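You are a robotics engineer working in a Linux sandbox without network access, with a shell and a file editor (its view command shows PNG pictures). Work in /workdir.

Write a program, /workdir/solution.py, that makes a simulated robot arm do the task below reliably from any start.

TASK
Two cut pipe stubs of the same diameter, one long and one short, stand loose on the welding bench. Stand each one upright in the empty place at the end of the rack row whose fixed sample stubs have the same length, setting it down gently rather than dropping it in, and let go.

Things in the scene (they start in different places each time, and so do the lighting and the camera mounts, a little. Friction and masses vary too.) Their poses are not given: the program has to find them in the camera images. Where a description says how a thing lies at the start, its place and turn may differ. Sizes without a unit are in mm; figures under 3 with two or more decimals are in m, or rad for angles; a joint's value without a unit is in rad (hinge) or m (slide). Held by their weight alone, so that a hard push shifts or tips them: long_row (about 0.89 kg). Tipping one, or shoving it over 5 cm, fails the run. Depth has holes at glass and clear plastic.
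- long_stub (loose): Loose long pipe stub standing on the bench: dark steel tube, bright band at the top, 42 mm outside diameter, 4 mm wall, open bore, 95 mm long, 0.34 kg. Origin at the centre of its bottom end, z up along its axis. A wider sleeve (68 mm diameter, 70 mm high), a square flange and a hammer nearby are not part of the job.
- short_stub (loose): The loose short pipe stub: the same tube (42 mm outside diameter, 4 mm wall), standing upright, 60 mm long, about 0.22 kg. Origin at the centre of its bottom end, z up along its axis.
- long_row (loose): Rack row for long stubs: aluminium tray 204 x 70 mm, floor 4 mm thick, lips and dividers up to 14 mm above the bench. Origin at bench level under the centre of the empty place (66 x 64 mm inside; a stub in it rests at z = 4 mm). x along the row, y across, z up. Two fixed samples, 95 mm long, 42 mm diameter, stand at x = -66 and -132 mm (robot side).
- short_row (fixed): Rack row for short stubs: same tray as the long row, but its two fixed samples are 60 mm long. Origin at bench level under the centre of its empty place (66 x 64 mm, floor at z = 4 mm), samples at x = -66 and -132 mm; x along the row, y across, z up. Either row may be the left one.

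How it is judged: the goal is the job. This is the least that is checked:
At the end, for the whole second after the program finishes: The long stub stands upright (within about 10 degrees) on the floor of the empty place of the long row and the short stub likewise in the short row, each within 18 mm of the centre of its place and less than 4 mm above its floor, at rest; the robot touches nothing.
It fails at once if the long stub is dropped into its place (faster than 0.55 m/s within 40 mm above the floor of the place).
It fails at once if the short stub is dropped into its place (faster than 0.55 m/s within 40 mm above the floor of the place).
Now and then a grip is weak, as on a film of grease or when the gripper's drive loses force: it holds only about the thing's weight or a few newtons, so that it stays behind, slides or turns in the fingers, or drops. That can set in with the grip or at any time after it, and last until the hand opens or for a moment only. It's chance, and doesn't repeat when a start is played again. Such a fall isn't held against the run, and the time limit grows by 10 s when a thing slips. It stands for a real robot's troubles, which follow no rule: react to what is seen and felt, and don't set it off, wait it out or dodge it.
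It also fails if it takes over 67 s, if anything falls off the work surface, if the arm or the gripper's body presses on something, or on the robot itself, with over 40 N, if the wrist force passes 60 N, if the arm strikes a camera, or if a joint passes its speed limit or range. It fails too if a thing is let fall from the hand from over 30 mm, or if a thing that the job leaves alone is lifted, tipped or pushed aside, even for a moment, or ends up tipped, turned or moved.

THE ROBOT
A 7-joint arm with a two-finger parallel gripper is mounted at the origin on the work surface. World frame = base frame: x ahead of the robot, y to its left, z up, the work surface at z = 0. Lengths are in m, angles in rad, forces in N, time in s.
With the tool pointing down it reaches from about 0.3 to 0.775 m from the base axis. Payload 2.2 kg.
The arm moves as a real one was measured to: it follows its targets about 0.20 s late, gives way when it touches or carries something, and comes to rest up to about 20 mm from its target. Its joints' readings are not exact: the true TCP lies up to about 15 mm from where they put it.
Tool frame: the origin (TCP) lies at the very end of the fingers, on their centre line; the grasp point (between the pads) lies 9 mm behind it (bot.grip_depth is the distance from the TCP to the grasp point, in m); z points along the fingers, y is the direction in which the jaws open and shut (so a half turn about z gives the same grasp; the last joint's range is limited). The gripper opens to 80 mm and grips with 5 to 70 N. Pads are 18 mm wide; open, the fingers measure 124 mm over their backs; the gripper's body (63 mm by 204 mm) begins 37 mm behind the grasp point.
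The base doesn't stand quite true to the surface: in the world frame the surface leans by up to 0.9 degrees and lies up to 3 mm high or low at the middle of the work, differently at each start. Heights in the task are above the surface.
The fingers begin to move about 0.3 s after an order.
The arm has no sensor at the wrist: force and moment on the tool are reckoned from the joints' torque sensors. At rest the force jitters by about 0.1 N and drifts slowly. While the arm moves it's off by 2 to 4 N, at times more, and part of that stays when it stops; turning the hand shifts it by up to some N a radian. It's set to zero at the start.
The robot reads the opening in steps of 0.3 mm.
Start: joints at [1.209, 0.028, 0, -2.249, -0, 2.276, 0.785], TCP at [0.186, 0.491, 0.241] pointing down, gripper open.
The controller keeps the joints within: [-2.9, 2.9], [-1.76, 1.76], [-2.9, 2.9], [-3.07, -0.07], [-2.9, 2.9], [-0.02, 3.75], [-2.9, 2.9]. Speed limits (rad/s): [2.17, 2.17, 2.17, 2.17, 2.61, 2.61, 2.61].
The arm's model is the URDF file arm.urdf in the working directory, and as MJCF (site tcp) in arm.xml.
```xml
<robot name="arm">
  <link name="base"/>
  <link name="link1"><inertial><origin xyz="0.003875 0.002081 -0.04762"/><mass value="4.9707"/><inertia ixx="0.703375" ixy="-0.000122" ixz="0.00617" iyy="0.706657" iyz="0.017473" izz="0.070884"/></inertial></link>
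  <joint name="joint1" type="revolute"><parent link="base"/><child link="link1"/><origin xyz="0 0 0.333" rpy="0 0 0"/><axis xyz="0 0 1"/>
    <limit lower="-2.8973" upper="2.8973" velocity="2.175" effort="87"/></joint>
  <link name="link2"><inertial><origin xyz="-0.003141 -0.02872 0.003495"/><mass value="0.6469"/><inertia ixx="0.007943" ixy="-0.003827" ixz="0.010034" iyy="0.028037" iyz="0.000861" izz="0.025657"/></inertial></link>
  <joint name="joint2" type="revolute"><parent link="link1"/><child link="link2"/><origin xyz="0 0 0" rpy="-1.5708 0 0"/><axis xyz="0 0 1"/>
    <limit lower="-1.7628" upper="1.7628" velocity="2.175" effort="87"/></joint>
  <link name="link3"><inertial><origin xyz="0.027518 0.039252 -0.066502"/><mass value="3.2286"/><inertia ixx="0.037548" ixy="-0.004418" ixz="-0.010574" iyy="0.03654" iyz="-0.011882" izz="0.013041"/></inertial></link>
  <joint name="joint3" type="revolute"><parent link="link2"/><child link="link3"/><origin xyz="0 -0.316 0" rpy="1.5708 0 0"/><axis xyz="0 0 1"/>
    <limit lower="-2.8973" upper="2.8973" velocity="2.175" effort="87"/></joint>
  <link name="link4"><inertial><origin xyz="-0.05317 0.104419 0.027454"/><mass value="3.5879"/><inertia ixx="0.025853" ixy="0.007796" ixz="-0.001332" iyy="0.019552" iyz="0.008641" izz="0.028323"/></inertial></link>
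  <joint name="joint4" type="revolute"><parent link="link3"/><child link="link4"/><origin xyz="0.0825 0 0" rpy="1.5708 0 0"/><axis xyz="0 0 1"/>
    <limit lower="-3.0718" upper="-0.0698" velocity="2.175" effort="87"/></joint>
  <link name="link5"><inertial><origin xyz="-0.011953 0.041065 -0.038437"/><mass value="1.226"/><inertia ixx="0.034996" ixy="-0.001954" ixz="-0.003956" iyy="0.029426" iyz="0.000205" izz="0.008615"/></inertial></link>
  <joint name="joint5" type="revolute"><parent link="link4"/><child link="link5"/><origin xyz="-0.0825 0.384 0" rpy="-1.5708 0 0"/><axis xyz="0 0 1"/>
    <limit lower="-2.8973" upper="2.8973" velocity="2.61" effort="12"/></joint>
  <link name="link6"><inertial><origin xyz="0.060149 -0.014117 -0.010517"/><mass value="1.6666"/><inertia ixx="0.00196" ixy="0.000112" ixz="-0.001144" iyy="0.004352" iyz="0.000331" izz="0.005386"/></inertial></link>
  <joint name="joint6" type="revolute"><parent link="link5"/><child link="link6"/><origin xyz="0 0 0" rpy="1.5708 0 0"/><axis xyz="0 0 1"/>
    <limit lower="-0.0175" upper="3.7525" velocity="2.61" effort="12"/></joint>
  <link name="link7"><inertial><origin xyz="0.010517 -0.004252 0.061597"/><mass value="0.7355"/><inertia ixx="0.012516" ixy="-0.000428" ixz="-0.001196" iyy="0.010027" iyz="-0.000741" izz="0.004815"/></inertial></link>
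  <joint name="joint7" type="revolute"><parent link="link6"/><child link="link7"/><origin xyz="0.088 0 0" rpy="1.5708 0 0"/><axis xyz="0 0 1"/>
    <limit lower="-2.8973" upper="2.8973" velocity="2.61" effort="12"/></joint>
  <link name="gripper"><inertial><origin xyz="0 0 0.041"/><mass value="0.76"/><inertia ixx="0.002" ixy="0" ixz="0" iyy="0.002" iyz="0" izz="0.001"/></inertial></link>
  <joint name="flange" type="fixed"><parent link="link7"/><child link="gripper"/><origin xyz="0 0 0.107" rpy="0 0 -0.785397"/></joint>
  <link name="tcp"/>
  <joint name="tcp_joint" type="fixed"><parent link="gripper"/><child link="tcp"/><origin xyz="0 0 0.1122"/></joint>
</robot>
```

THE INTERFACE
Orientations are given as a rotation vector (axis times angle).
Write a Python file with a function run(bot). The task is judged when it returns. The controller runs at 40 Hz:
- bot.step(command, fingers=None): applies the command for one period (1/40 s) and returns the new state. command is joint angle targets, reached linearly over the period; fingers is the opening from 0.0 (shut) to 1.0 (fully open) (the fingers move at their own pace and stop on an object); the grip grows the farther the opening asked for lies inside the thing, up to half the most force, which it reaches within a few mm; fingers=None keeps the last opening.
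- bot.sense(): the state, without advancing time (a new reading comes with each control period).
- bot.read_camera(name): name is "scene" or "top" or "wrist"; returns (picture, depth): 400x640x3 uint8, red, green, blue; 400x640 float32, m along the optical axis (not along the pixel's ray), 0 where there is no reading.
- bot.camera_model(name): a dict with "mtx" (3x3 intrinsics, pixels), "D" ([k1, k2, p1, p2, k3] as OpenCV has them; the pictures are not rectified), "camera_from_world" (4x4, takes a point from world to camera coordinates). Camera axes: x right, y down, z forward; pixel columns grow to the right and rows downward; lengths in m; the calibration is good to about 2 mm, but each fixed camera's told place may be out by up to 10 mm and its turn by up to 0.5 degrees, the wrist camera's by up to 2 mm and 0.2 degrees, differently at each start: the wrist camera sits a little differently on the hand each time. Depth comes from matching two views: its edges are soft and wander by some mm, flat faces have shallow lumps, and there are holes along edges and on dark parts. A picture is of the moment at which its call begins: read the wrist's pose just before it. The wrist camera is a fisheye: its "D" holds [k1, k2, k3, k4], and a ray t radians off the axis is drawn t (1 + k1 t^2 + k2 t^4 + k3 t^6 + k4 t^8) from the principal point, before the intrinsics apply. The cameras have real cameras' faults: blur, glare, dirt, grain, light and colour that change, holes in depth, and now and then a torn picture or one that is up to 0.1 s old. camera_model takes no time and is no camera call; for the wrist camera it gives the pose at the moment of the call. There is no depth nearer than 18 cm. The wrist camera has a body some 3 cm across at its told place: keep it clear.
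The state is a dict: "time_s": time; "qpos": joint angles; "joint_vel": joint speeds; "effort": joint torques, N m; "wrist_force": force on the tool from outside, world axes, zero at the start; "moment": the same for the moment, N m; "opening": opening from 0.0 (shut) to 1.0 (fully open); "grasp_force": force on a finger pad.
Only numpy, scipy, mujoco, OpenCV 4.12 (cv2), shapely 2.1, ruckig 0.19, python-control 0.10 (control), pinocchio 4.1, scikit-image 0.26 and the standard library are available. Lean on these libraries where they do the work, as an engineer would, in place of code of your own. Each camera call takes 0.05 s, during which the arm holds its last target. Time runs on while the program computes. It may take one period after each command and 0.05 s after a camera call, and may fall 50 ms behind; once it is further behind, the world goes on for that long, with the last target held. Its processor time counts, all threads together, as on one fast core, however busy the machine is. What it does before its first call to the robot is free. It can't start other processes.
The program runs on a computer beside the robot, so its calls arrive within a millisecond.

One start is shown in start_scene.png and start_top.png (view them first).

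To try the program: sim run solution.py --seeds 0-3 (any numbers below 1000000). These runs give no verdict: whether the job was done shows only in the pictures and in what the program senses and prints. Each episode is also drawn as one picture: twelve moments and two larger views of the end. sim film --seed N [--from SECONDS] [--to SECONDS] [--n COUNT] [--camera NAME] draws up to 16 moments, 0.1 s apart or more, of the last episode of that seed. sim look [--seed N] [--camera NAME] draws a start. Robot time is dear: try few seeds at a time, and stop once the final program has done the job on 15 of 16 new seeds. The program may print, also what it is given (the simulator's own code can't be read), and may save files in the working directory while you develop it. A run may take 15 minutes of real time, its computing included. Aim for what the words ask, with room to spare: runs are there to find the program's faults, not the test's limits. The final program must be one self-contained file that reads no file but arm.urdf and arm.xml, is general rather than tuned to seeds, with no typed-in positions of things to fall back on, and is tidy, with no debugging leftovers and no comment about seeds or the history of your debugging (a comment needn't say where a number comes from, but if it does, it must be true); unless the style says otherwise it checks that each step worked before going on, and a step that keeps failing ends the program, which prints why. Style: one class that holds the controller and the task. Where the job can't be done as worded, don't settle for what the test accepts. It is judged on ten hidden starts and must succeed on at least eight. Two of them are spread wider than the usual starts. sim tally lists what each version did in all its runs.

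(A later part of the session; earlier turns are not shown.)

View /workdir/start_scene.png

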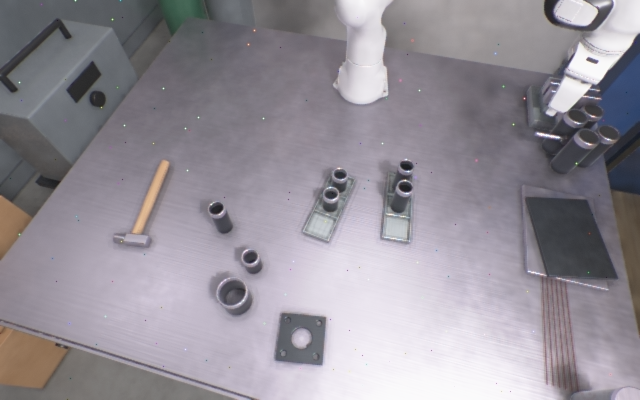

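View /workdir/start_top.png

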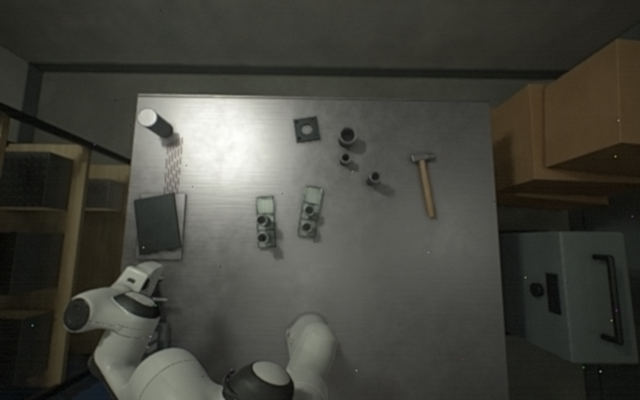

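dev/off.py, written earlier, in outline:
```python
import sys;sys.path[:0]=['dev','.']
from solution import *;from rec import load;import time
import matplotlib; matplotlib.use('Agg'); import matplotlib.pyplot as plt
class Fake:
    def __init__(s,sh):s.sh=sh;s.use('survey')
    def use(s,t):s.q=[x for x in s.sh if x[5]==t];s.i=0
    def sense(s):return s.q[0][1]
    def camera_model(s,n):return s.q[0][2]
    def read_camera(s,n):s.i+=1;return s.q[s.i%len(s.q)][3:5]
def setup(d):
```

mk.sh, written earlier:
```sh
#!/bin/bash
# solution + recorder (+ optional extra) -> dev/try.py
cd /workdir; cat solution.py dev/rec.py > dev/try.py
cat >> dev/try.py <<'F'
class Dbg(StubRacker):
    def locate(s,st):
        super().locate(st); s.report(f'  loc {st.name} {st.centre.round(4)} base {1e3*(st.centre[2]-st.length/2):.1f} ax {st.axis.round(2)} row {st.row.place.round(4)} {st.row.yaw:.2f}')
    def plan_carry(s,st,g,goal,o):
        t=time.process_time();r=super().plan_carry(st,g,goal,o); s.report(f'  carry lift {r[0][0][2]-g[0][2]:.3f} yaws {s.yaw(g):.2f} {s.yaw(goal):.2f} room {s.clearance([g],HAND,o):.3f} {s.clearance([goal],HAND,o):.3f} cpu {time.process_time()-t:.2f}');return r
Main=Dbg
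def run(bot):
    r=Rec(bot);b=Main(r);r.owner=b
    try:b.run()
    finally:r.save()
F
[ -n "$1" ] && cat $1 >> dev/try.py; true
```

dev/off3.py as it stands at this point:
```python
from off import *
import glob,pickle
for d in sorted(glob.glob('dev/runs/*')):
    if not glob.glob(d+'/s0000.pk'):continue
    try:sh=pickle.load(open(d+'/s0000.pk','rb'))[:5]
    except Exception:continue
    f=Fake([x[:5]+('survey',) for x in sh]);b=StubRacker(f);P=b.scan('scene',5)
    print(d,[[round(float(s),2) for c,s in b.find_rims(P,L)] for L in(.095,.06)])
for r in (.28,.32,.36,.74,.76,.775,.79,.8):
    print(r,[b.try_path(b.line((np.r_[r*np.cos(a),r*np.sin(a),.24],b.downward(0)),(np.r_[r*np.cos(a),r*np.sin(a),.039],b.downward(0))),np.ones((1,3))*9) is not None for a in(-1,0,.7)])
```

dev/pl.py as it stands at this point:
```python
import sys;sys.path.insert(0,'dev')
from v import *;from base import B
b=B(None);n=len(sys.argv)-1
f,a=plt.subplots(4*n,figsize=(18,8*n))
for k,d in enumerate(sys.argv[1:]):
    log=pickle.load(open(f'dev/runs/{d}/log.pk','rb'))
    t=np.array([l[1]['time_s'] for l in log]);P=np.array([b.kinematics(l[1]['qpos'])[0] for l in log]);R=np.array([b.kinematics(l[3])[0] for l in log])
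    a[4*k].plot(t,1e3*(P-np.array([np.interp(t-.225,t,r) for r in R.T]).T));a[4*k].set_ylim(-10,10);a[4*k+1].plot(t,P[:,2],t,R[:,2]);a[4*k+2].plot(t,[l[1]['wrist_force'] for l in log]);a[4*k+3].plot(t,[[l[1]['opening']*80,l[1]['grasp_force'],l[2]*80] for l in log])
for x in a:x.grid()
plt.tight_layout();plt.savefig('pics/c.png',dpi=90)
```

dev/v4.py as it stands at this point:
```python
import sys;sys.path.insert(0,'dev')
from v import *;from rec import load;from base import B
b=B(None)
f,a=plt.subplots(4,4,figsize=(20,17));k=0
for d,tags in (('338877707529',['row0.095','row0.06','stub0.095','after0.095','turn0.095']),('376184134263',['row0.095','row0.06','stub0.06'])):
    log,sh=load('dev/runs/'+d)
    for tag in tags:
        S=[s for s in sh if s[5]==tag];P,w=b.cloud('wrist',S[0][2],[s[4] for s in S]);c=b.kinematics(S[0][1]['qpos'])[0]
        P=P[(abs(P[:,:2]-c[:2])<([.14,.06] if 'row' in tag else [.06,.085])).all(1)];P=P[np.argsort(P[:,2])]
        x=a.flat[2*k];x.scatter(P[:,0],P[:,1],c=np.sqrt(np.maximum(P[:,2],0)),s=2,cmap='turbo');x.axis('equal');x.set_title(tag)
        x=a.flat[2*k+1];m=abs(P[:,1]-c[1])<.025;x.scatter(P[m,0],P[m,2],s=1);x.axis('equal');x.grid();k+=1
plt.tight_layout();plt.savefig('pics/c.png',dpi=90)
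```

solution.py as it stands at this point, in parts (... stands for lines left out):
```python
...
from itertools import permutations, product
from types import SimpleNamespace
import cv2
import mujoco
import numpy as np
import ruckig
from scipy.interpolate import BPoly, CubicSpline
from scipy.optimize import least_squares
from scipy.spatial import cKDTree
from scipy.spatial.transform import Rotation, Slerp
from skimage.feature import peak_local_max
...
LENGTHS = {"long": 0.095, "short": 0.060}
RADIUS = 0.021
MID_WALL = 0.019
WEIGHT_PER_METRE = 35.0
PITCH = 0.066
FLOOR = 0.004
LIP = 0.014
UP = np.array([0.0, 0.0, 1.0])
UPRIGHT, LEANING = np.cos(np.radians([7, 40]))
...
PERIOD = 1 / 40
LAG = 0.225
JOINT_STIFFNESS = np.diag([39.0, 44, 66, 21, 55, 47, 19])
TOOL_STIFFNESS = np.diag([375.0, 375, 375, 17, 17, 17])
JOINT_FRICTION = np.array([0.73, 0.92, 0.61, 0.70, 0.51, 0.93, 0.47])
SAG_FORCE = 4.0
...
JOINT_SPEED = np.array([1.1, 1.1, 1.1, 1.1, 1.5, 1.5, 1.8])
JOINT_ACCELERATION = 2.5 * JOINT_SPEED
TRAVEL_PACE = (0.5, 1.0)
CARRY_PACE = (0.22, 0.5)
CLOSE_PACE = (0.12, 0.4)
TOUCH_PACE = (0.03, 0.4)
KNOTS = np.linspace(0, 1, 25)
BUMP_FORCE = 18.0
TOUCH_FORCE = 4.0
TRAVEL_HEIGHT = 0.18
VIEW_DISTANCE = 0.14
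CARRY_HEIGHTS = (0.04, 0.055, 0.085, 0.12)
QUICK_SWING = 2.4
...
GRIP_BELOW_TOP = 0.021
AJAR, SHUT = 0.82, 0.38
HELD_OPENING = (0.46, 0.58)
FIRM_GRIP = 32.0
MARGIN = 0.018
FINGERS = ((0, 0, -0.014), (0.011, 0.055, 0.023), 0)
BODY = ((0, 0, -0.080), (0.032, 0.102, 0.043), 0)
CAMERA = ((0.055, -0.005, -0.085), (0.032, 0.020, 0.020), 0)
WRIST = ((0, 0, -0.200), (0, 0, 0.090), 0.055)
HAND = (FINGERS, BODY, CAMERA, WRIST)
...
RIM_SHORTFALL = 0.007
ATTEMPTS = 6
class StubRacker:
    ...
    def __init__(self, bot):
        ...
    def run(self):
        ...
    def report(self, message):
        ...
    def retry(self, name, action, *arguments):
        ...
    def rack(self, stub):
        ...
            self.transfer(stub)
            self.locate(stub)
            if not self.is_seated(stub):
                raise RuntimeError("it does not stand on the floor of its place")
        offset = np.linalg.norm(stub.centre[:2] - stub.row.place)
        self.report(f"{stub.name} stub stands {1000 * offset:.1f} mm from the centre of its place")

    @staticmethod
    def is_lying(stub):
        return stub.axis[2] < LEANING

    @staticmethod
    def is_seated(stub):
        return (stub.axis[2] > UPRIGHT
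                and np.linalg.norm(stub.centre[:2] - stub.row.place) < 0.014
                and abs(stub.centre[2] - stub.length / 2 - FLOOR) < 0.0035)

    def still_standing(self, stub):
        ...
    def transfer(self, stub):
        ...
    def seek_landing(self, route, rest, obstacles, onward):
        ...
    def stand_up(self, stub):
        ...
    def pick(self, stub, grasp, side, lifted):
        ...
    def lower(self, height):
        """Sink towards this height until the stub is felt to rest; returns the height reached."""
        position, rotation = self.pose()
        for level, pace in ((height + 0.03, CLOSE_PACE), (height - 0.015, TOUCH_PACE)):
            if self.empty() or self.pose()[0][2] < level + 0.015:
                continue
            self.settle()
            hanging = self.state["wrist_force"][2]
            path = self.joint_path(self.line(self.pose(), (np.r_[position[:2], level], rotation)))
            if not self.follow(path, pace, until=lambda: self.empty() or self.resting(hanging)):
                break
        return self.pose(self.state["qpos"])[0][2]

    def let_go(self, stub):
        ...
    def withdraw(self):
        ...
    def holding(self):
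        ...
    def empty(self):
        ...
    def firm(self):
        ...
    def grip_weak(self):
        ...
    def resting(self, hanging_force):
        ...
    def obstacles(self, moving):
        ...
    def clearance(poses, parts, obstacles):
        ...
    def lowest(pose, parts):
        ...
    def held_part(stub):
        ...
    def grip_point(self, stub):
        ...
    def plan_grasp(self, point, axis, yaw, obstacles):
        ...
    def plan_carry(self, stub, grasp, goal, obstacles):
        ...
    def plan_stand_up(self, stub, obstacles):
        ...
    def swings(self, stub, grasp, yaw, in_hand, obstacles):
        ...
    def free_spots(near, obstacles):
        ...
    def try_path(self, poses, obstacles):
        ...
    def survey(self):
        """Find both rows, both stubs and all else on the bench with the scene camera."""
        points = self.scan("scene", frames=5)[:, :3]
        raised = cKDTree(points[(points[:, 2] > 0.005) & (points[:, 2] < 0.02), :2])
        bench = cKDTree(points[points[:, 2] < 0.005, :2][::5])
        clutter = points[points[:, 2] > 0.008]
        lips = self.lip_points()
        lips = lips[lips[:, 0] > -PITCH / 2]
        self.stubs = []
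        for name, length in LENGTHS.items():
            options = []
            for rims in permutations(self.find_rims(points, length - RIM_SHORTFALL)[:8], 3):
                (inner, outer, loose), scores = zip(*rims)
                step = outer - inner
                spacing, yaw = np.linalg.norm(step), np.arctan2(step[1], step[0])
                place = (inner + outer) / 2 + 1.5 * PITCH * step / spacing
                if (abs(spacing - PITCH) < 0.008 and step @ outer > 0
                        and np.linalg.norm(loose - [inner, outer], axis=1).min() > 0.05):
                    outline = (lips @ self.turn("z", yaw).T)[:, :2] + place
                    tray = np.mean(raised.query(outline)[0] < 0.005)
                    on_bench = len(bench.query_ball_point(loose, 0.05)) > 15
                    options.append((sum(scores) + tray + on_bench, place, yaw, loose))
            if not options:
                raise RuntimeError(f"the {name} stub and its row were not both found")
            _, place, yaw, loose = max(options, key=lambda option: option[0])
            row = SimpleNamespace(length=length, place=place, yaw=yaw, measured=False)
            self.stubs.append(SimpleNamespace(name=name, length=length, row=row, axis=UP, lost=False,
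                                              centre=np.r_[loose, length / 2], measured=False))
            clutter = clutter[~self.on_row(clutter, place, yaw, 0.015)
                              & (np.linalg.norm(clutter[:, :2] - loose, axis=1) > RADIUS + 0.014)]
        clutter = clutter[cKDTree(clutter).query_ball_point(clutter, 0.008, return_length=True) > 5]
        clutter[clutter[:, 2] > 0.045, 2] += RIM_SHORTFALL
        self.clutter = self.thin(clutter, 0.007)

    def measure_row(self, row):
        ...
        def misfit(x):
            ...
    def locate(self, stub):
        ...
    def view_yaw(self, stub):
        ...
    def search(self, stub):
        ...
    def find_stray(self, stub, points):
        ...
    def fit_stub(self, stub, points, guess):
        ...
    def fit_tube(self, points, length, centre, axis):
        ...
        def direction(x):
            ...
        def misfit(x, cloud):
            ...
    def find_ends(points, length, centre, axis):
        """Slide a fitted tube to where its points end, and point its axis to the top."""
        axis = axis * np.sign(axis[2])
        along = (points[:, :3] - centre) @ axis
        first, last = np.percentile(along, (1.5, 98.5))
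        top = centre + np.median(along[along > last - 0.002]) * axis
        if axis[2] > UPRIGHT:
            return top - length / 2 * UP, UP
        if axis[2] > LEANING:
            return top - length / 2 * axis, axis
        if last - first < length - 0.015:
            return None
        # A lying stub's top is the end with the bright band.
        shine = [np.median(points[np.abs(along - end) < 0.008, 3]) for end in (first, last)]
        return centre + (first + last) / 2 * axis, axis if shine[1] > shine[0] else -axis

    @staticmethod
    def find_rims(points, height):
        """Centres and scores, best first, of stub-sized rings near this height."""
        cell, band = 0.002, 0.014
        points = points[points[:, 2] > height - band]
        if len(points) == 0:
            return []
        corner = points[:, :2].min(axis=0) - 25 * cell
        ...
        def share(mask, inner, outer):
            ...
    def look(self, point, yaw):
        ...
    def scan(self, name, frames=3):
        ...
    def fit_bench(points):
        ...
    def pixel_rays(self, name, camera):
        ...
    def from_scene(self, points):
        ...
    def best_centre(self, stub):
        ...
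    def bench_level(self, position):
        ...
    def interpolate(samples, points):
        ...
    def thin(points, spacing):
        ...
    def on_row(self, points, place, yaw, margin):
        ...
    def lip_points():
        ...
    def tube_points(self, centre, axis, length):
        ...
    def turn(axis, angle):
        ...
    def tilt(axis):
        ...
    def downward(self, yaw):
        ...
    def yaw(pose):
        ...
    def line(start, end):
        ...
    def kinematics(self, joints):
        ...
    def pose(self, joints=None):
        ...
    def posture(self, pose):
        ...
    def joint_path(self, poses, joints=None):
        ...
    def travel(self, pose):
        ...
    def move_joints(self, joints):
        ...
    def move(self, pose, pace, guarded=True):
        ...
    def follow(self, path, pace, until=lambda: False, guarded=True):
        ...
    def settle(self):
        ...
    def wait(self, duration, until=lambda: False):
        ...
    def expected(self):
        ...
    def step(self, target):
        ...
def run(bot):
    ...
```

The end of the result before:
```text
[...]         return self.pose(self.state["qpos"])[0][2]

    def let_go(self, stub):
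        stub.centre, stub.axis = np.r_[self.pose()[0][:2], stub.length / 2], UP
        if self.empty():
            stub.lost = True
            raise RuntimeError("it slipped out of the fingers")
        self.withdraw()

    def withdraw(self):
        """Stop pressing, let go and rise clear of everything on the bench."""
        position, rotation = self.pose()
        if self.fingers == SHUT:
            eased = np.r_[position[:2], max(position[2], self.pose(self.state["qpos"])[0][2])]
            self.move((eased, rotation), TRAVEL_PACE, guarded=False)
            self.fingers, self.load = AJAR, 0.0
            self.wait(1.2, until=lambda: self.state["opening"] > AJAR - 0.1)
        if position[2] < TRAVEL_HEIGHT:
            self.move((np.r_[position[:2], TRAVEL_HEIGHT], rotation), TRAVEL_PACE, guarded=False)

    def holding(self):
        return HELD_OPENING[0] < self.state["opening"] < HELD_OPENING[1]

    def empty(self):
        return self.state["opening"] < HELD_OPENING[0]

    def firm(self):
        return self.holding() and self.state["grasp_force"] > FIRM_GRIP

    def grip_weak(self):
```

```bash
cd /workdir; python - <<'E'
s=open('solution.py').read()
a=s.index("        for level, pace in ((height + 0.03");b=s.index('        return self.pose(self.state["qpos"])[0][2]')
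s=s[:a]+'''        if not self.empty():
            self.settle()
        hanging = self.state["wrist_force"][2]
        for level, pace in ((height + 0.03, CLOSE_PACE), (height - 0.015, TOUCH_PACE)):
            if not self.empty() and self.pose()[0][2] > level + 0.015:
                way = self.line(self.pose(), (np.r_[position[:2], level], rotation))
                self.follow(self.joint_path(way), pace,
                            until=lambda: self.empty() or self.resting(hanging))
                if pace is CLOSE_PACE:
                    self.settle()
'''+s[b:]
s=s.replace('''            self.stubs.append(SimpleNamespace(name=name, length=length, row=row, axis=UP, lost=False,
                                              centre=np.r_[loose, length / 2], measured=False))
''','''            self.stubs.append(SimpleNamespace(
                name=name, length=length, row=row, centre=np.r_[loose, length / 2], axis=UP,
                measured=False, lost=False))
''')
open('solution.py','w').write(s)
E
dev/mk.sh dev/tip.py; sim run dev/try.py --seeds 16 | grep -v "fit (";  sim run solution.py --seeds 100-107
```

```text
seed 16: stopped at 67.00 s: out of time (67.0 s, 1.0 s of it while the program computed)
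  peaks (forces smoothed over 0.04 s; joint_speed as a share of its limit): {'wrist_N': 7.6, 'joint_speed': 0.7}
  printed:
      6.1 s    loc long [ 0.7033 -0.0419  0.0469] base -0.6 ax [0. 0. 1.] row [0.5088 0.3217] -0.04
     14.3 s  tipped long 5.15
     17.0 s    loc long [ 0.6473 -0.0509  0.0226] base -24.9 ax [ 0.39 -0.92 -0.01] row [0.5088 0.3217] -0.04
     17.0 s  long stub lies on its side
     28.2 s    touch -0.7
     32.0 s    loc long [ 0.607  -0.0831  0.0468] base -0.7 ax [0. 0. 1.] row [0.5088 0.3217] -0.04
     32.0 s    carry lift 0.041 yaws -0.04 -0.04 room 0.018 0.018 cpu 0.02
     40.7 s    touch -0.5
     44.2 s    loc long [0.5172 0.3201 0.0539] base 6.4 ax [-0.13  0.    0.99] row [0.5089 0.3216] -0.04
     44.2 s  long stub: it does not stand on the floor of its place
     44.8 s    loc long [0.5183 0.3195 0.0545] base 7.0 ax [-0.15  0.02  0.99] row [0.5089 0.3217] -0.04
     44.8 s    carry lift 0.040 yaws -0.04 -0.04 room 0.018 0.018 cpu 0.02
     51.2 s    touch 8.1
     54.6 s    touch 12.0
     57.5 s  long stub: it met something on the way into its place
     58.1 s  long stub: it is not where it was expected
     61.1 s    loc long [0.5946 0.3288 0.029 ] base -18.5 ax [ 0.98  0.1  -0.15] row [0.5089 0.3213] -0.04
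     61.1 s  long stub lies on its side
    REC dev/runs/113376606244
seed 16 drawn, picture: /workdir/pics/film_26_16.png
1 run
seed 100: ran (34.94 s, 0.39 s of it while the program computed)
  peaks (forces smoothed over 0.04 s; joint_speed as a share of its limit): {'wrist_N': 8.97, 'joint_speed': 0.41}
  printed:
     18.2 s  long stub stands 2.2 mm from the centre of its place
     33.3 s  short stub stands 2.3 mm from the centre of its place
     33.3 s  done: both stubs stand in their places
seed 101: ran (32.81 s, 0.38 s of it while the program computed)
  peaks (forces smoothed over 0.04 s; joint_speed as a share of its limit): {'wrist_N': 9.83, 'joint_speed': 0.44}
  printed:
     18.0 s  long stub stands 2.7 mm from the centre of its place
     31.2 s  short stub stands 3.6 mm from the centre of its place
     31.2 s  done: both stubs stand in their places
seed 102: ran (33.04 s, 0.39 s of it while the program computed)
  peaks (forces smoothed over 0.04 s; joint_speed as a share of its limit): {'wrist_N': 9.8, 'joint_speed': 0.47}
  printed:
     16.9 s  long stub stands 3.5 mm from the centre of its place
     31.4 s  short stub stands 3.4 mm from the centre of its place
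     31.4 s  done: both stubs stand in their places
seed 103: ran (34.78 s, 0.36 s of it while the program computed)
  peaks (forces smoothed over 0.04 s; joint_speed as a share of its limit): {'wrist_N': 8.24, 'joint_speed': 0.45}
  printed:
     18.7 s  long stub stands 4.2 mm from the centre of its place
     33.2 s  short stub stands 3.1 mm from the centre of its place
     33.2 s  done: both stubs stand in their places
seed 104: ran (35.26 s, 0.51 s of it while the program computed)
  peaks (forces smoothed over 0.04 s; joint_speed as a share of its limit): {'wrist_N': 8.16, 'joint_speed': 0.41}
  printed:
     15.4 s  long stub: the grip gave way while carrying
     16.7 s  long stub stands 2.1 mm from the centre of its place
     33.7 s  short stub stands 1.9 mm from the centre of its place
     33.7 s  done: both stubs stand in their places
seed 105: ran (33.29 s, 0.47 s of it while the program computed)
  peaks (forces smoothed over 0.04 s; joint_speed as a share of its limit): {'wrist_N': 8.64, 'joint_speed': 0.44}
  printed:
     18.1 s  long stub stands 3.8 mm from the centre of its place
     31.7 s  short stub stands 3.3 mm from the centre of its place
     31.7 s  done: both stubs stand in their places
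seed 106: ran (32.32 s, 0.38 s of it while the program computed)
  peaks (forces smoothed over 0.04 s; joint_speed as a share of its limit): {'wrist_N': 8.44, 'joint_speed': 0.38}
  printed:
     18.3 s  long stub stands 2.5 mm from the centre of its place
     30.7 s  short stub stands 3.7 mm from the centre of its place
     30.7 s  done: both stubs stand in their places
seed 107: ran (39.97 s, 0.62 s of it while the program computed)
  peaks (forces smoothed over 0.04 s; joint_speed as a share of its limit): {'wrist_N': 7.83, 'joint_speed': 0.43}
  printed:
     16.3 s  long stub stands 1.1 mm from the centre of its place
     24.6 s  short stub: it did not come up freely and firmly held
     38.4 s  short stub stands 3.0 mm from the centre of its place
     38.4 s  done: both stubs stand in their places
seed 100 drawn, picture: /workdir/pics/film_34_100.png
seed 101 drawn, picture: /workdir/pics/film_34_101.png
seed 102 drawn, picture: /workdir/pics/film_34_102.png
seed 103 drawn, picture: /workdir/pics/film_34_103.png
seed 104 drawn, picture: /workdir/pics/film_34_104.png
seed 105 drawn, picture: /workdir/pics/film_34_105.png
seed 106 drawn, picture: /workdir/pics/film_34_106.png
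seed 107 drawn, picture: /workdir/pics/film_34_107.png
8 run
```

```bash
cd /workdir; cat > dev/off7.py <<'E'
from off import *
import glob,pickle
# every recorded wrist scan that shows a standing or leaning tube near the hand
C=[]
for d in sorted(glob.glob('dev/runs/*')):
    try:log,sh=load(d)
    except Exception:continue
    if sh[0][5]:continue
    W=[x for x in sh if x[0]=='wrist']
    for i in range(0,len(W)-2,3):
        f=Fake([x[:5]+('survey',) for x in W[i:i+3]]);b=StubRacker(f);P=b.scan('wrist');p,R=b.pose()
        for L in(.095,.06):
            for c,sc in b.find_rims(P,L+.002):
                k='place' if np.linalg.norm(c-p[:2]-.045*R[:2,0])<.012 else 'bench' if np.linalg.norm(c-p[:2])<.011 else None
                if k:C.append((d[9:],round(W[i][1]['time_s']),k,L,c,P[(np.linalg.norm(P[:,:2]-c,axis=1)<.036)&(P[:,2]>.019)]))
        if '248665178485' in d and 33<W[i][1]['time_s']<35:c=np.r_[.538,.39];C.append((d[9:],34,'lean',.06,c,P[(np.linalg.norm(P[:,:2]-c,axis=1)<.045)&(P[:,2]>.019)]))
pickle.dump(C,open('dev/tubes.pk','wb'));O=[]
for d,t,k,L,c,P in C:
    Q=b.thin(P,.003);ce,ax,m=b.fit_tube(Q[:,:3],L,np.r_[c,L/2],UP);O.append((np.degrees(np.arccos(ax[2])),d,t,k,L,Q))
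O.sort(key=lambda o:-o[0]);print(len(O),[(round(float(o[0]),1),*o[2:5]) for o in O[:25]])
fig,a=plt.subplots(2,6,figsize=(18,9))
for i,o in enumerate(O[1:7]):
    for j in(0,1):a[j,i].scatter(o[5][:,j],o[5][:,2],s=5);a[j,i].axis('equal');a[j,i].set_title(f'{o[0]:.1f} {o[1:4]}',size=8)
plt.tight_layout();plt.savefig('pics/c.png',dpi=85)
E
OMP_NUM_THREADS=1 python dev/off7.py
```

View /workdir/pics/c.png

```text
98 [(22.8, 34, 'lean', 0.06), (22.5, 34, 'lean', 0.06), (8.9, 45, 'place', 0.095), (7.5, 44, 'place', 0.095), (6.6, 44, 'place', 0.095), (6.4, 30, 'place', 0.06), (6.4, 18, 'place', 0.095), (6.0, 76, 'place', 0.06), (5.6, 40, 'place', 0.06), (5.5, 45, 'place', 0.095), (5.5, 33, 'place', 0.06), (5.4, 34, 'place', 0.06), (5.4, 34, 'place', 0.06), (5.1, 59, 'place', 0.06), (4.7, 32, 'place', 0.06), (4.4, 36, 'place', 0.06), (4.4, 30, 'place', 0.06), (4.4, 19, 'place', 0.095), (4.3, 22, 'place', 0.095), (4.3, 66, 'place', 0.06), (4.2, 19, 'place', 0.095), (4.0, 33, 'place', 0.06), (3.9, 19, 'place', 0.095), (3.9, 60, 'place', 0.06), (3.9, 77, 'bench', 0.06)]
```

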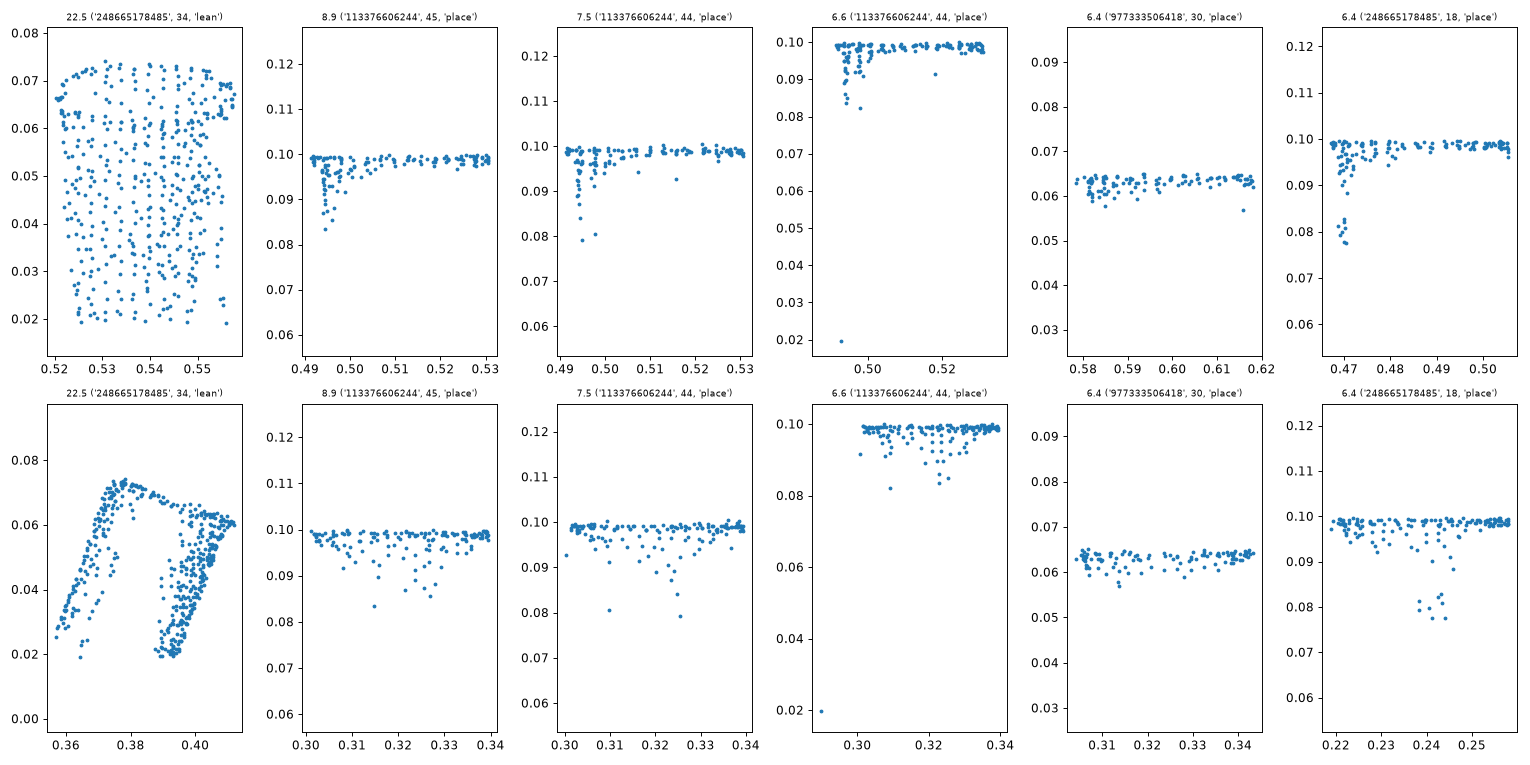

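```bash
cd /workdir; python - <<'E'
s=open('solution.py').read()
a=s.index("        top = centre + np.median(along[along > last - 0.002]) * axis");b=s.index("        if last - first < length - 0.015:")
s=s[:a]+'''        if axis[2] > LEANING:
            # From above little of the wall shows, so the lean is read from the crest of the rim.
            rim = points[along > last - 0.01, :3]
            local = (rim - centre) @ self.tilt(axis)
            sectors = np.degrees(np.arctan2(local[:, 1], local[:, 0])) // 20
            crest = rim[[np.argmax(local[:, 2] - (sectors != i)) for i in np.unique(sectors)]]
            if len(crest) < 10:
                return None
            relative = crest - crest.mean(axis=0)
            slope = least_squares(lambda x: relative @ np.r_[x[:2], 1] + x[2], np.zeros(3),
                                  loss="soft_l1", f_scale=0.0005, x_scale=[50, 50, 1]).x[:2]
            top = centre + np.median((crest - centre) @ axis) * axis
            axis = np.r_[slope, 1] / np.sqrt(1 + slope @ slope)
            axis = UP if axis[2] > UPRIGHT else axis
            return top - length / 2 * axis, axis
'''+s[b:]
s=s.replace("    @staticmethod\n    def find_ends(points,","    def find_ends(self, points,")
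open('solution.py','w').write(s)
E
cat > dev/off8.py <<'E'
from off import *
import pickle,solution,collections
f,b=setup('376184134263');solution.UPRIGHT=2;O=collections.defaultdict(list)
for d,t,k,L,c,P in pickle.load(open('dev/tubes.pk','rb')):
    Q=b.thin(P,.003);ce,ax,m=b.fit_tube(Q[:,:3],L,np.r_[c,L/2],UP);ce,ax=b.find_ends(Q[m<.003],L,ce,ax);top=ce+L/2*ax
    O[k].append((np.degrees(np.arccos(ax[2])),1e3*(top[2]-L),1e3*np.linalg.norm(top[:2]-c),(m<.003).sum()))
for k in O:print(k,len(O[k]));print(np.percentile(O[k],[0,50,100],axis=0).round(1).tolist())
E
OMP_NUM_THREADS=1 python dev/off8.py | tail -n +5
```

```text
bench 54
[[0.0, -1.0, 0.1, 276.0], [0.6, -0.0, 1.1, 378.5], [2.2, 4.2, 1.9, 549.0]]
place 42
[[0.1, 3.7, 0.1, 113.0], [0.6, 4.4, 0.7, 136.0], [1.4, 4.8, 1.6, 167.0]]
lean 2
[[19.9, 8.2, 2.7, 451.0], [20.1, 8.3, 2.8, 459.5], [20.3, 8.3, 2.9, 468.0]]
```

```bash
cd /workdir; python -m pyflakes solution.py 2>&1 | head; awk 'length>100' solution.py; sim run solution.py --seeds 200-207
```

```text
seed 200: ran (33.51 s, 0.38 s of it while the program computed)
  peaks (forces smoothed over 0.04 s; joint_speed as a share of its limit): {'wrist_N': 9.12, 'joint_speed': 0.41}
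  printed:
     16.8 s  long stub stands 3.4 mm from the centre of its place
     31.9 s  short stub stands 2.1 mm from the centre of its place
     31.9 s  done: both stubs stand in their places
seed 201: ran (35.24 s, 0.57 s of it while the program computed)
  peaks (forces smoothed over 0.04 s; joint_speed as a share of its limit): {'wrist_N': 6.63, 'joint_speed': 0.39}
  printed:
     17.0 s  long stub stands 2.1 mm from the centre of its place
     33.6 s  short stub stands 4.0 mm from the centre of its place
     33.6 s  done: both stubs stand in their places
seed 202: ran (34.23 s, 0.61 s of it while the program computed)
  peaks (forces smoothed over 0.04 s; joint_speed as a share of its limit): {'wrist_N': 8.21, 'joint_speed': 0.69}
  printed:
     17.2 s  long stub stands 2.1 mm from the centre of its place
     32.6 s  short stub stands 4.0 mm from the centre of its place
     32.6 s  done: both stubs stand in their places
seed 203: ran (34.11 s, 0.61 s of it while the program computed)
  peaks (forces smoothed over 0.04 s; joint_speed as a share of its limit): {'wrist_N': 8.68, 'joint_speed': 0.4}
  printed:
     16.8 s  long stub stands 1.2 mm from the centre of its place
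     32.5 s  short stub stands 3.2 mm from the centre of its place
     32.5 s  done: both stubs stand in their places
seed 204: ran (34.17 s, 0.54 s of it while the program computed)
  peaks (forces smoothed over 0.04 s; joint_speed as a share of its limit): {'wrist_N': 6.3, 'joint_speed': 0.38}
  printed:
     16.8 s  long stub stands 2.3 mm from the centre of its place
     32.6 s  short stub stands 2.1 mm from the centre of its place
     32.6 s  done: both stubs stand in their places
seed 205: ran (33.57 s, 0.44 s of it while the program computed)
  peaks (forces smoothed over 0.04 s; joint_speed as a share of its limit): {'wrist_N': 9.23, 'joint_speed': 0.48}
  printed:
     16.7 s  long stub stands 2.9 mm from the centre of its place
     32.0 s  short stub stands 3.6 mm from the centre of its place
     32.0 s  done: both stubs stand in their places
seed 206: ran (32.76 s, 0.43 s of it while the program computed)
  peaks (forces smoothed over 0.04 s; joint_speed as a share of its limit): {'wrist_N': 8.91, 'joint_speed': 0.42}
  printed:
     16.7 s  long stub stands 1.6 mm from the centre of its place
     31.2 s  short stub stands 3.8 mm from the centre of its place
     31.2 s  done: both stubs stand in their places
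seed 207: ran (32.72 s, 0.37 s of it while the program computed)
  peaks (forces smoothed over 0.04 s; joint_speed as a share of its limit): {'wrist_N': 7.53, 'joint_speed': 0.44}
  printed:
     17.8 s  long stub stands 2.2 mm from the centre of its place
     31.1 s  short stub stands 3.1 mm from the centre of its place
     31.1 s  done: both stubs stand in their places
seed 200 drawn, picture: /workdir/pics/film_42_200.png
seed 201 drawn, picture: /workdir/pics/film_42_201.png
seed 202 drawn, picture: /workdir/pics/film_42_202.png
seed 203 drawn, picture: /workdir/pics/film_42_203.png
seed 204 drawn, picture: /workdir/pics/film_42_204.png
seed 205 drawn, picture: /workdir/pics/film_42_205.png
seed 206 drawn, picture: /workdir/pics/film_42_206.png
seed 207 drawn, picture: /workdir/pics/film_42_207.png
8 run
```

```bash
cd /workdir; sim run solution.py --seeds 208-215; python - <<'E'
import cv2,glob,numpy as np
I=[]
for s in range(200,216):
    im=cv2.imread(glob.glob(f'pics/film_*_{s}.png')[0]);w=cv2.resize(im[675:,:600],(300,225));x=np.hstack([im[:225,:300],im[450:675,900:],w]);cv2.putText(x,str(s),(5,215),0,.7,(0,255,255),2);I.append(x)
cv2.imwrite('pics/ends.png',np.vstack([np.hstack(I[i:i+2]) for i in range(0,16,2)]))
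E
```

View /workdir/pics/ends.png

```text
seed 208: ran (35.59 s, 0.57 s of it while the program computed)
  peaks (forces smoothed over 0.04 s; joint_speed as a share of its limit): {'wrist_N': 7.69, 'joint_speed': 0.48}
  printed:
     18.1 s  long stub stands 3.9 mm from the centre of its place
     34.0 s  short stub stands 4.7 mm from the centre of its place
     34.0 s  done: both stubs stand in their places
seed 209: ran (32.27 s, 0.55 s of it while the program computed)
  peaks (forces smoothed over 0.04 s; joint_speed as a share of its limit): {'wrist_N': 7.92, 'joint_speed': 0.53}
  printed:
     18.1 s  long stub stands 1.1 mm from the centre of its place
     30.7 s  short stub stands 4.3 mm from the centre of its place
     30.7 s  done: both stubs stand in their places
seed 210: ran (33.61 s, 0.38 s of it while the program computed)
  peaks (forces smoothed over 0.04 s; joint_speed as a share of its limit): {'wrist_N': 8.89, 'joint_speed': 0.44}
  printed:
     19.0 s  long stub stands 4.9 mm from the centre of its place
     32.0 s  short stub stands 3.2 mm from the centre of its place
     32.0 s  done: both stubs stand in their places
seed 211: ran (33.08 s, 0.41 s of it while the program computed)
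  peaks (forces smoothed over 0.04 s; joint_speed as a share of its limit): {'wrist_N': 9.65, 'joint_speed': 0.42}
  printed:
     18.5 s  long stub stands 3.5 mm from the centre of its place
     31.5 s  short stub stands 0.4 mm from the centre of its place
     31.5 s  done: both stubs stand in their places
seed 212: ran (34.62 s, 0.32 s of it while the program computed)
  peaks (forces smoothed over 0.04 s; joint_speed as a share of its limit): {'wrist_N': 8.25, 'joint_speed': 0.39}
  printed:
     17.6 s  long stub stands 2.8 mm from the centre of its place
     33.0 s  short stub stands 3.5 mm from the centre of its place
     33.0 s  done: both stubs stand in their places
seed 213: ran (33.64 s, 0.39 s of it while the program computed)
  peaks (forces smoothed over 0.04 s; joint_speed as a share of its limit): {'wrist_N': 8.32, 'joint_speed': 0.53}
  printed:
     17.3 s  long stub stands 3.6 mm from the centre of its place
     32.0 s  short stub stands 3.2 mm from the centre of its place
     32.0 s  done: both stubs stand in their places
seed 214: ran (33.27 s, 0.42 s of it while the program computed)
  peaks (forces smoothed over 0.04 s; joint_speed as a share of its limit): {'wrist_N': 8.03, 'joint_speed': 0.53}
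  printed:
     17.5 s  long stub stands 4.5 mm from the centre of its place
     31.7 s  short stub stands 2.7 mm from the centre of its place
     31.7 s  done: both stubs stand in their places
seed 215: ran (31.99 s, 0.39 s of it while the program computed)
  peaks (forces smoothed over 0.04 s; joint_speed as a share of its limit): {'wrist_N': 8.5, 'joint_speed': 0.49}
  printed:
     16.7 s  long stub stands 1.8 mm from the centre of its place
     30.4 s  short stub stands 2.9 mm from the centre of its place
     30.4 s  done: both stubs stand in their places
seed 208 drawn, picture: /workdir/pics/film_50_208.png
seed 209 drawn, picture: /workdir/pics/film_50_209.png
seed 210 drawn, picture: /workdir/pics/film_50_210.png
seed 211 drawn, picture: /workdir/pics/film_50_211.png
seed 212 drawn, picture: /workdir/pics/film_50_212.png
seed 213 drawn, picture: /workdir/pics/film_50_213.png
seed 214 drawn, picture: /workdir/pics/film_50_214.png
seed 215 drawn, picture: /workdir/pics/film_50_215.png
8 run
```

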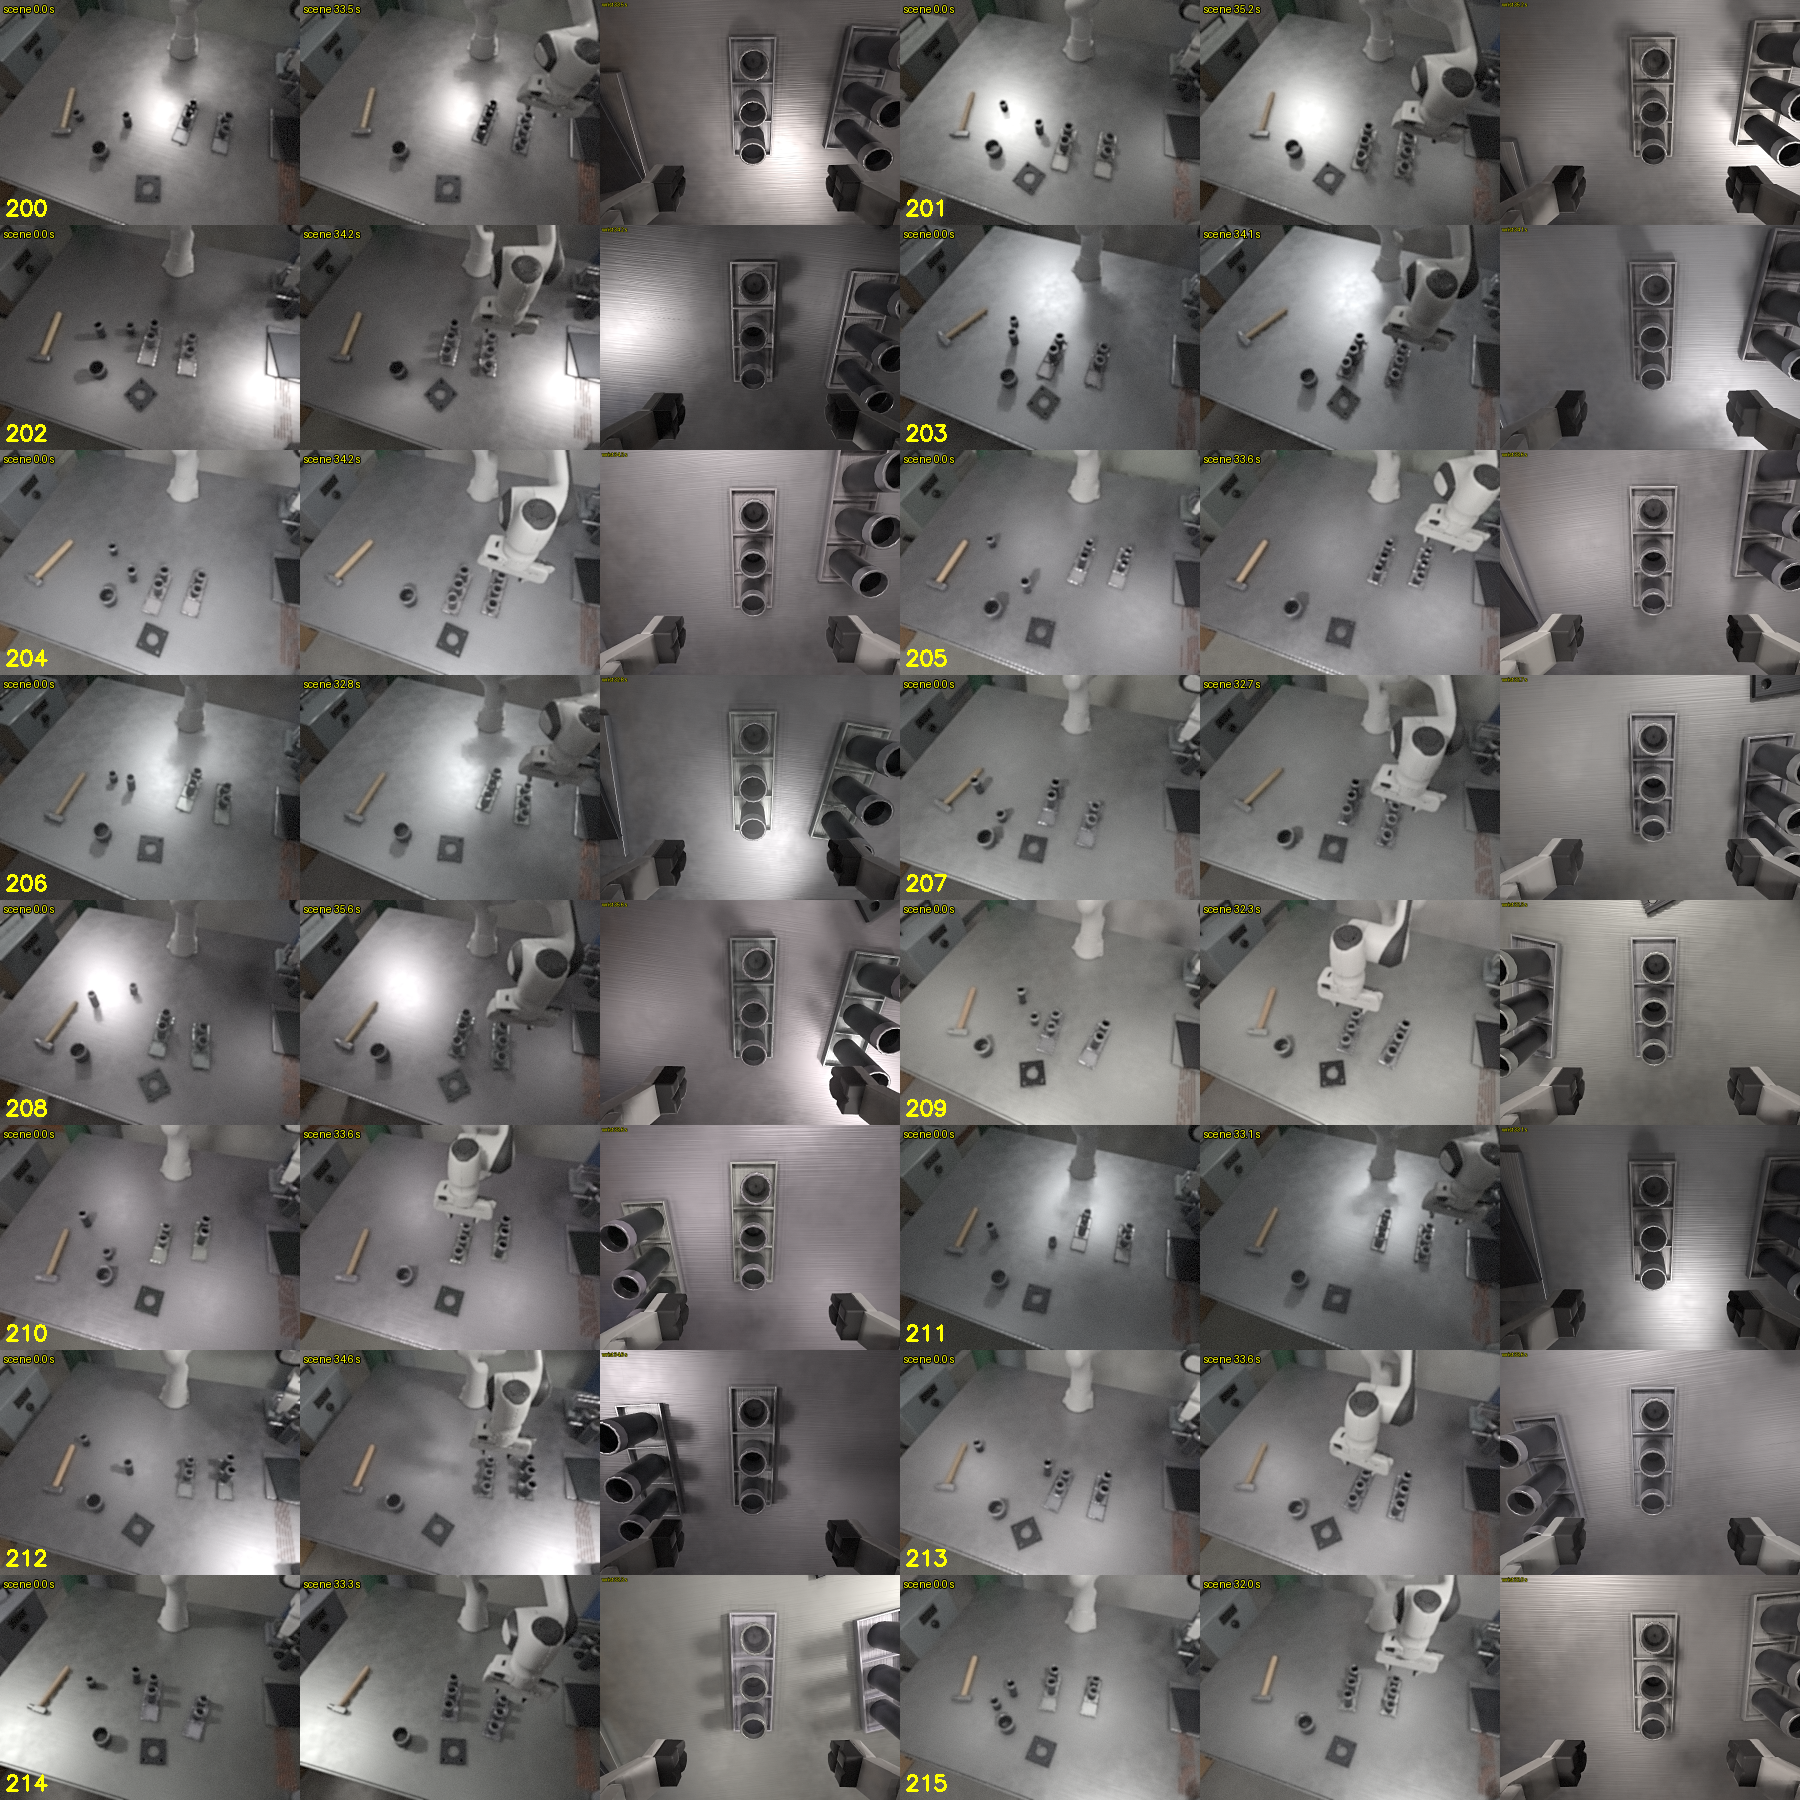

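```bash
cd /workdir; sim tally; wc -l solution.py; grep -n -i "seed\|debug\|open(\|^class \|^def \|dev/" solution.py
```

```text
version 1, dev/probe.py: 2 runs, on seeds 1,5; peak wrist force 1 N, highest fall 0 mm, largest shift of a thing to be left alone 0 mm
version 2, dev/probe2.py: 2 runs, on seeds 1,5; peak wrist force 34 N, highest fall 0 mm, largest shift of a thing to be left alone 0 mm
version 3, dev/try.py: 3 runs, on seeds 0-2; peak wrist force 12 N, highest fall 0 mm, largest shift of a thing to be left alone 0 mm
version 4, dev/try.py: 4 runs, on seeds 3-6; peak wrist force 9 N, highest fall 0 mm, largest shift of a thing to be left alone 0 mm
version 5, dev/try.py: 4 runs, on seeds 3,7-9; peak wrist force 9 N, highest fall 0 mm, largest shift of a thing to be left alone 0 mm
version 6, dev/try.py: 2 runs, on seeds 7-8; peak wrist force 9 N, highest fall 8 mm, largest shift of a thing to be left alone 0 mm
version 7, dev/try.py: 1 runs, on seeds 9; peak wrist force 8 N, highest fall 0 mm, largest shift of a thing to be left alone 0 mm
version 8, dev/try.py: 1 runs, on seeds 7; peak wrist force 7 N, highest fall 0 mm, largest shift of a thing to be left alone 0 mm
version 9, dev/try.py: 6 runs, on seeds 10-15; peak wrist force 11 N, highest fall 0 mm, largest shift of a thing to be left alone 0 mm
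version 10, dev/try.py: 1 runs, on seeds 16; peak wrist force 8 N, highest fall 2 mm, largest shift of a thing to be left alone 0 mm
version 11, solution.py: 8 runs, on seeds 100-107; peak wrist force 10 N, highest fall 0 mm, largest shift of a thing to be left alone 0 mm
version 12, solution.py as it stands: 16 runs, on seeds 200-215; peak wrist force 10 N, highest fall 0 mm, largest shift of a thing to be left alone 0 mm
893 solution.py
75:class StubRacker:
892:def run(bot):
```

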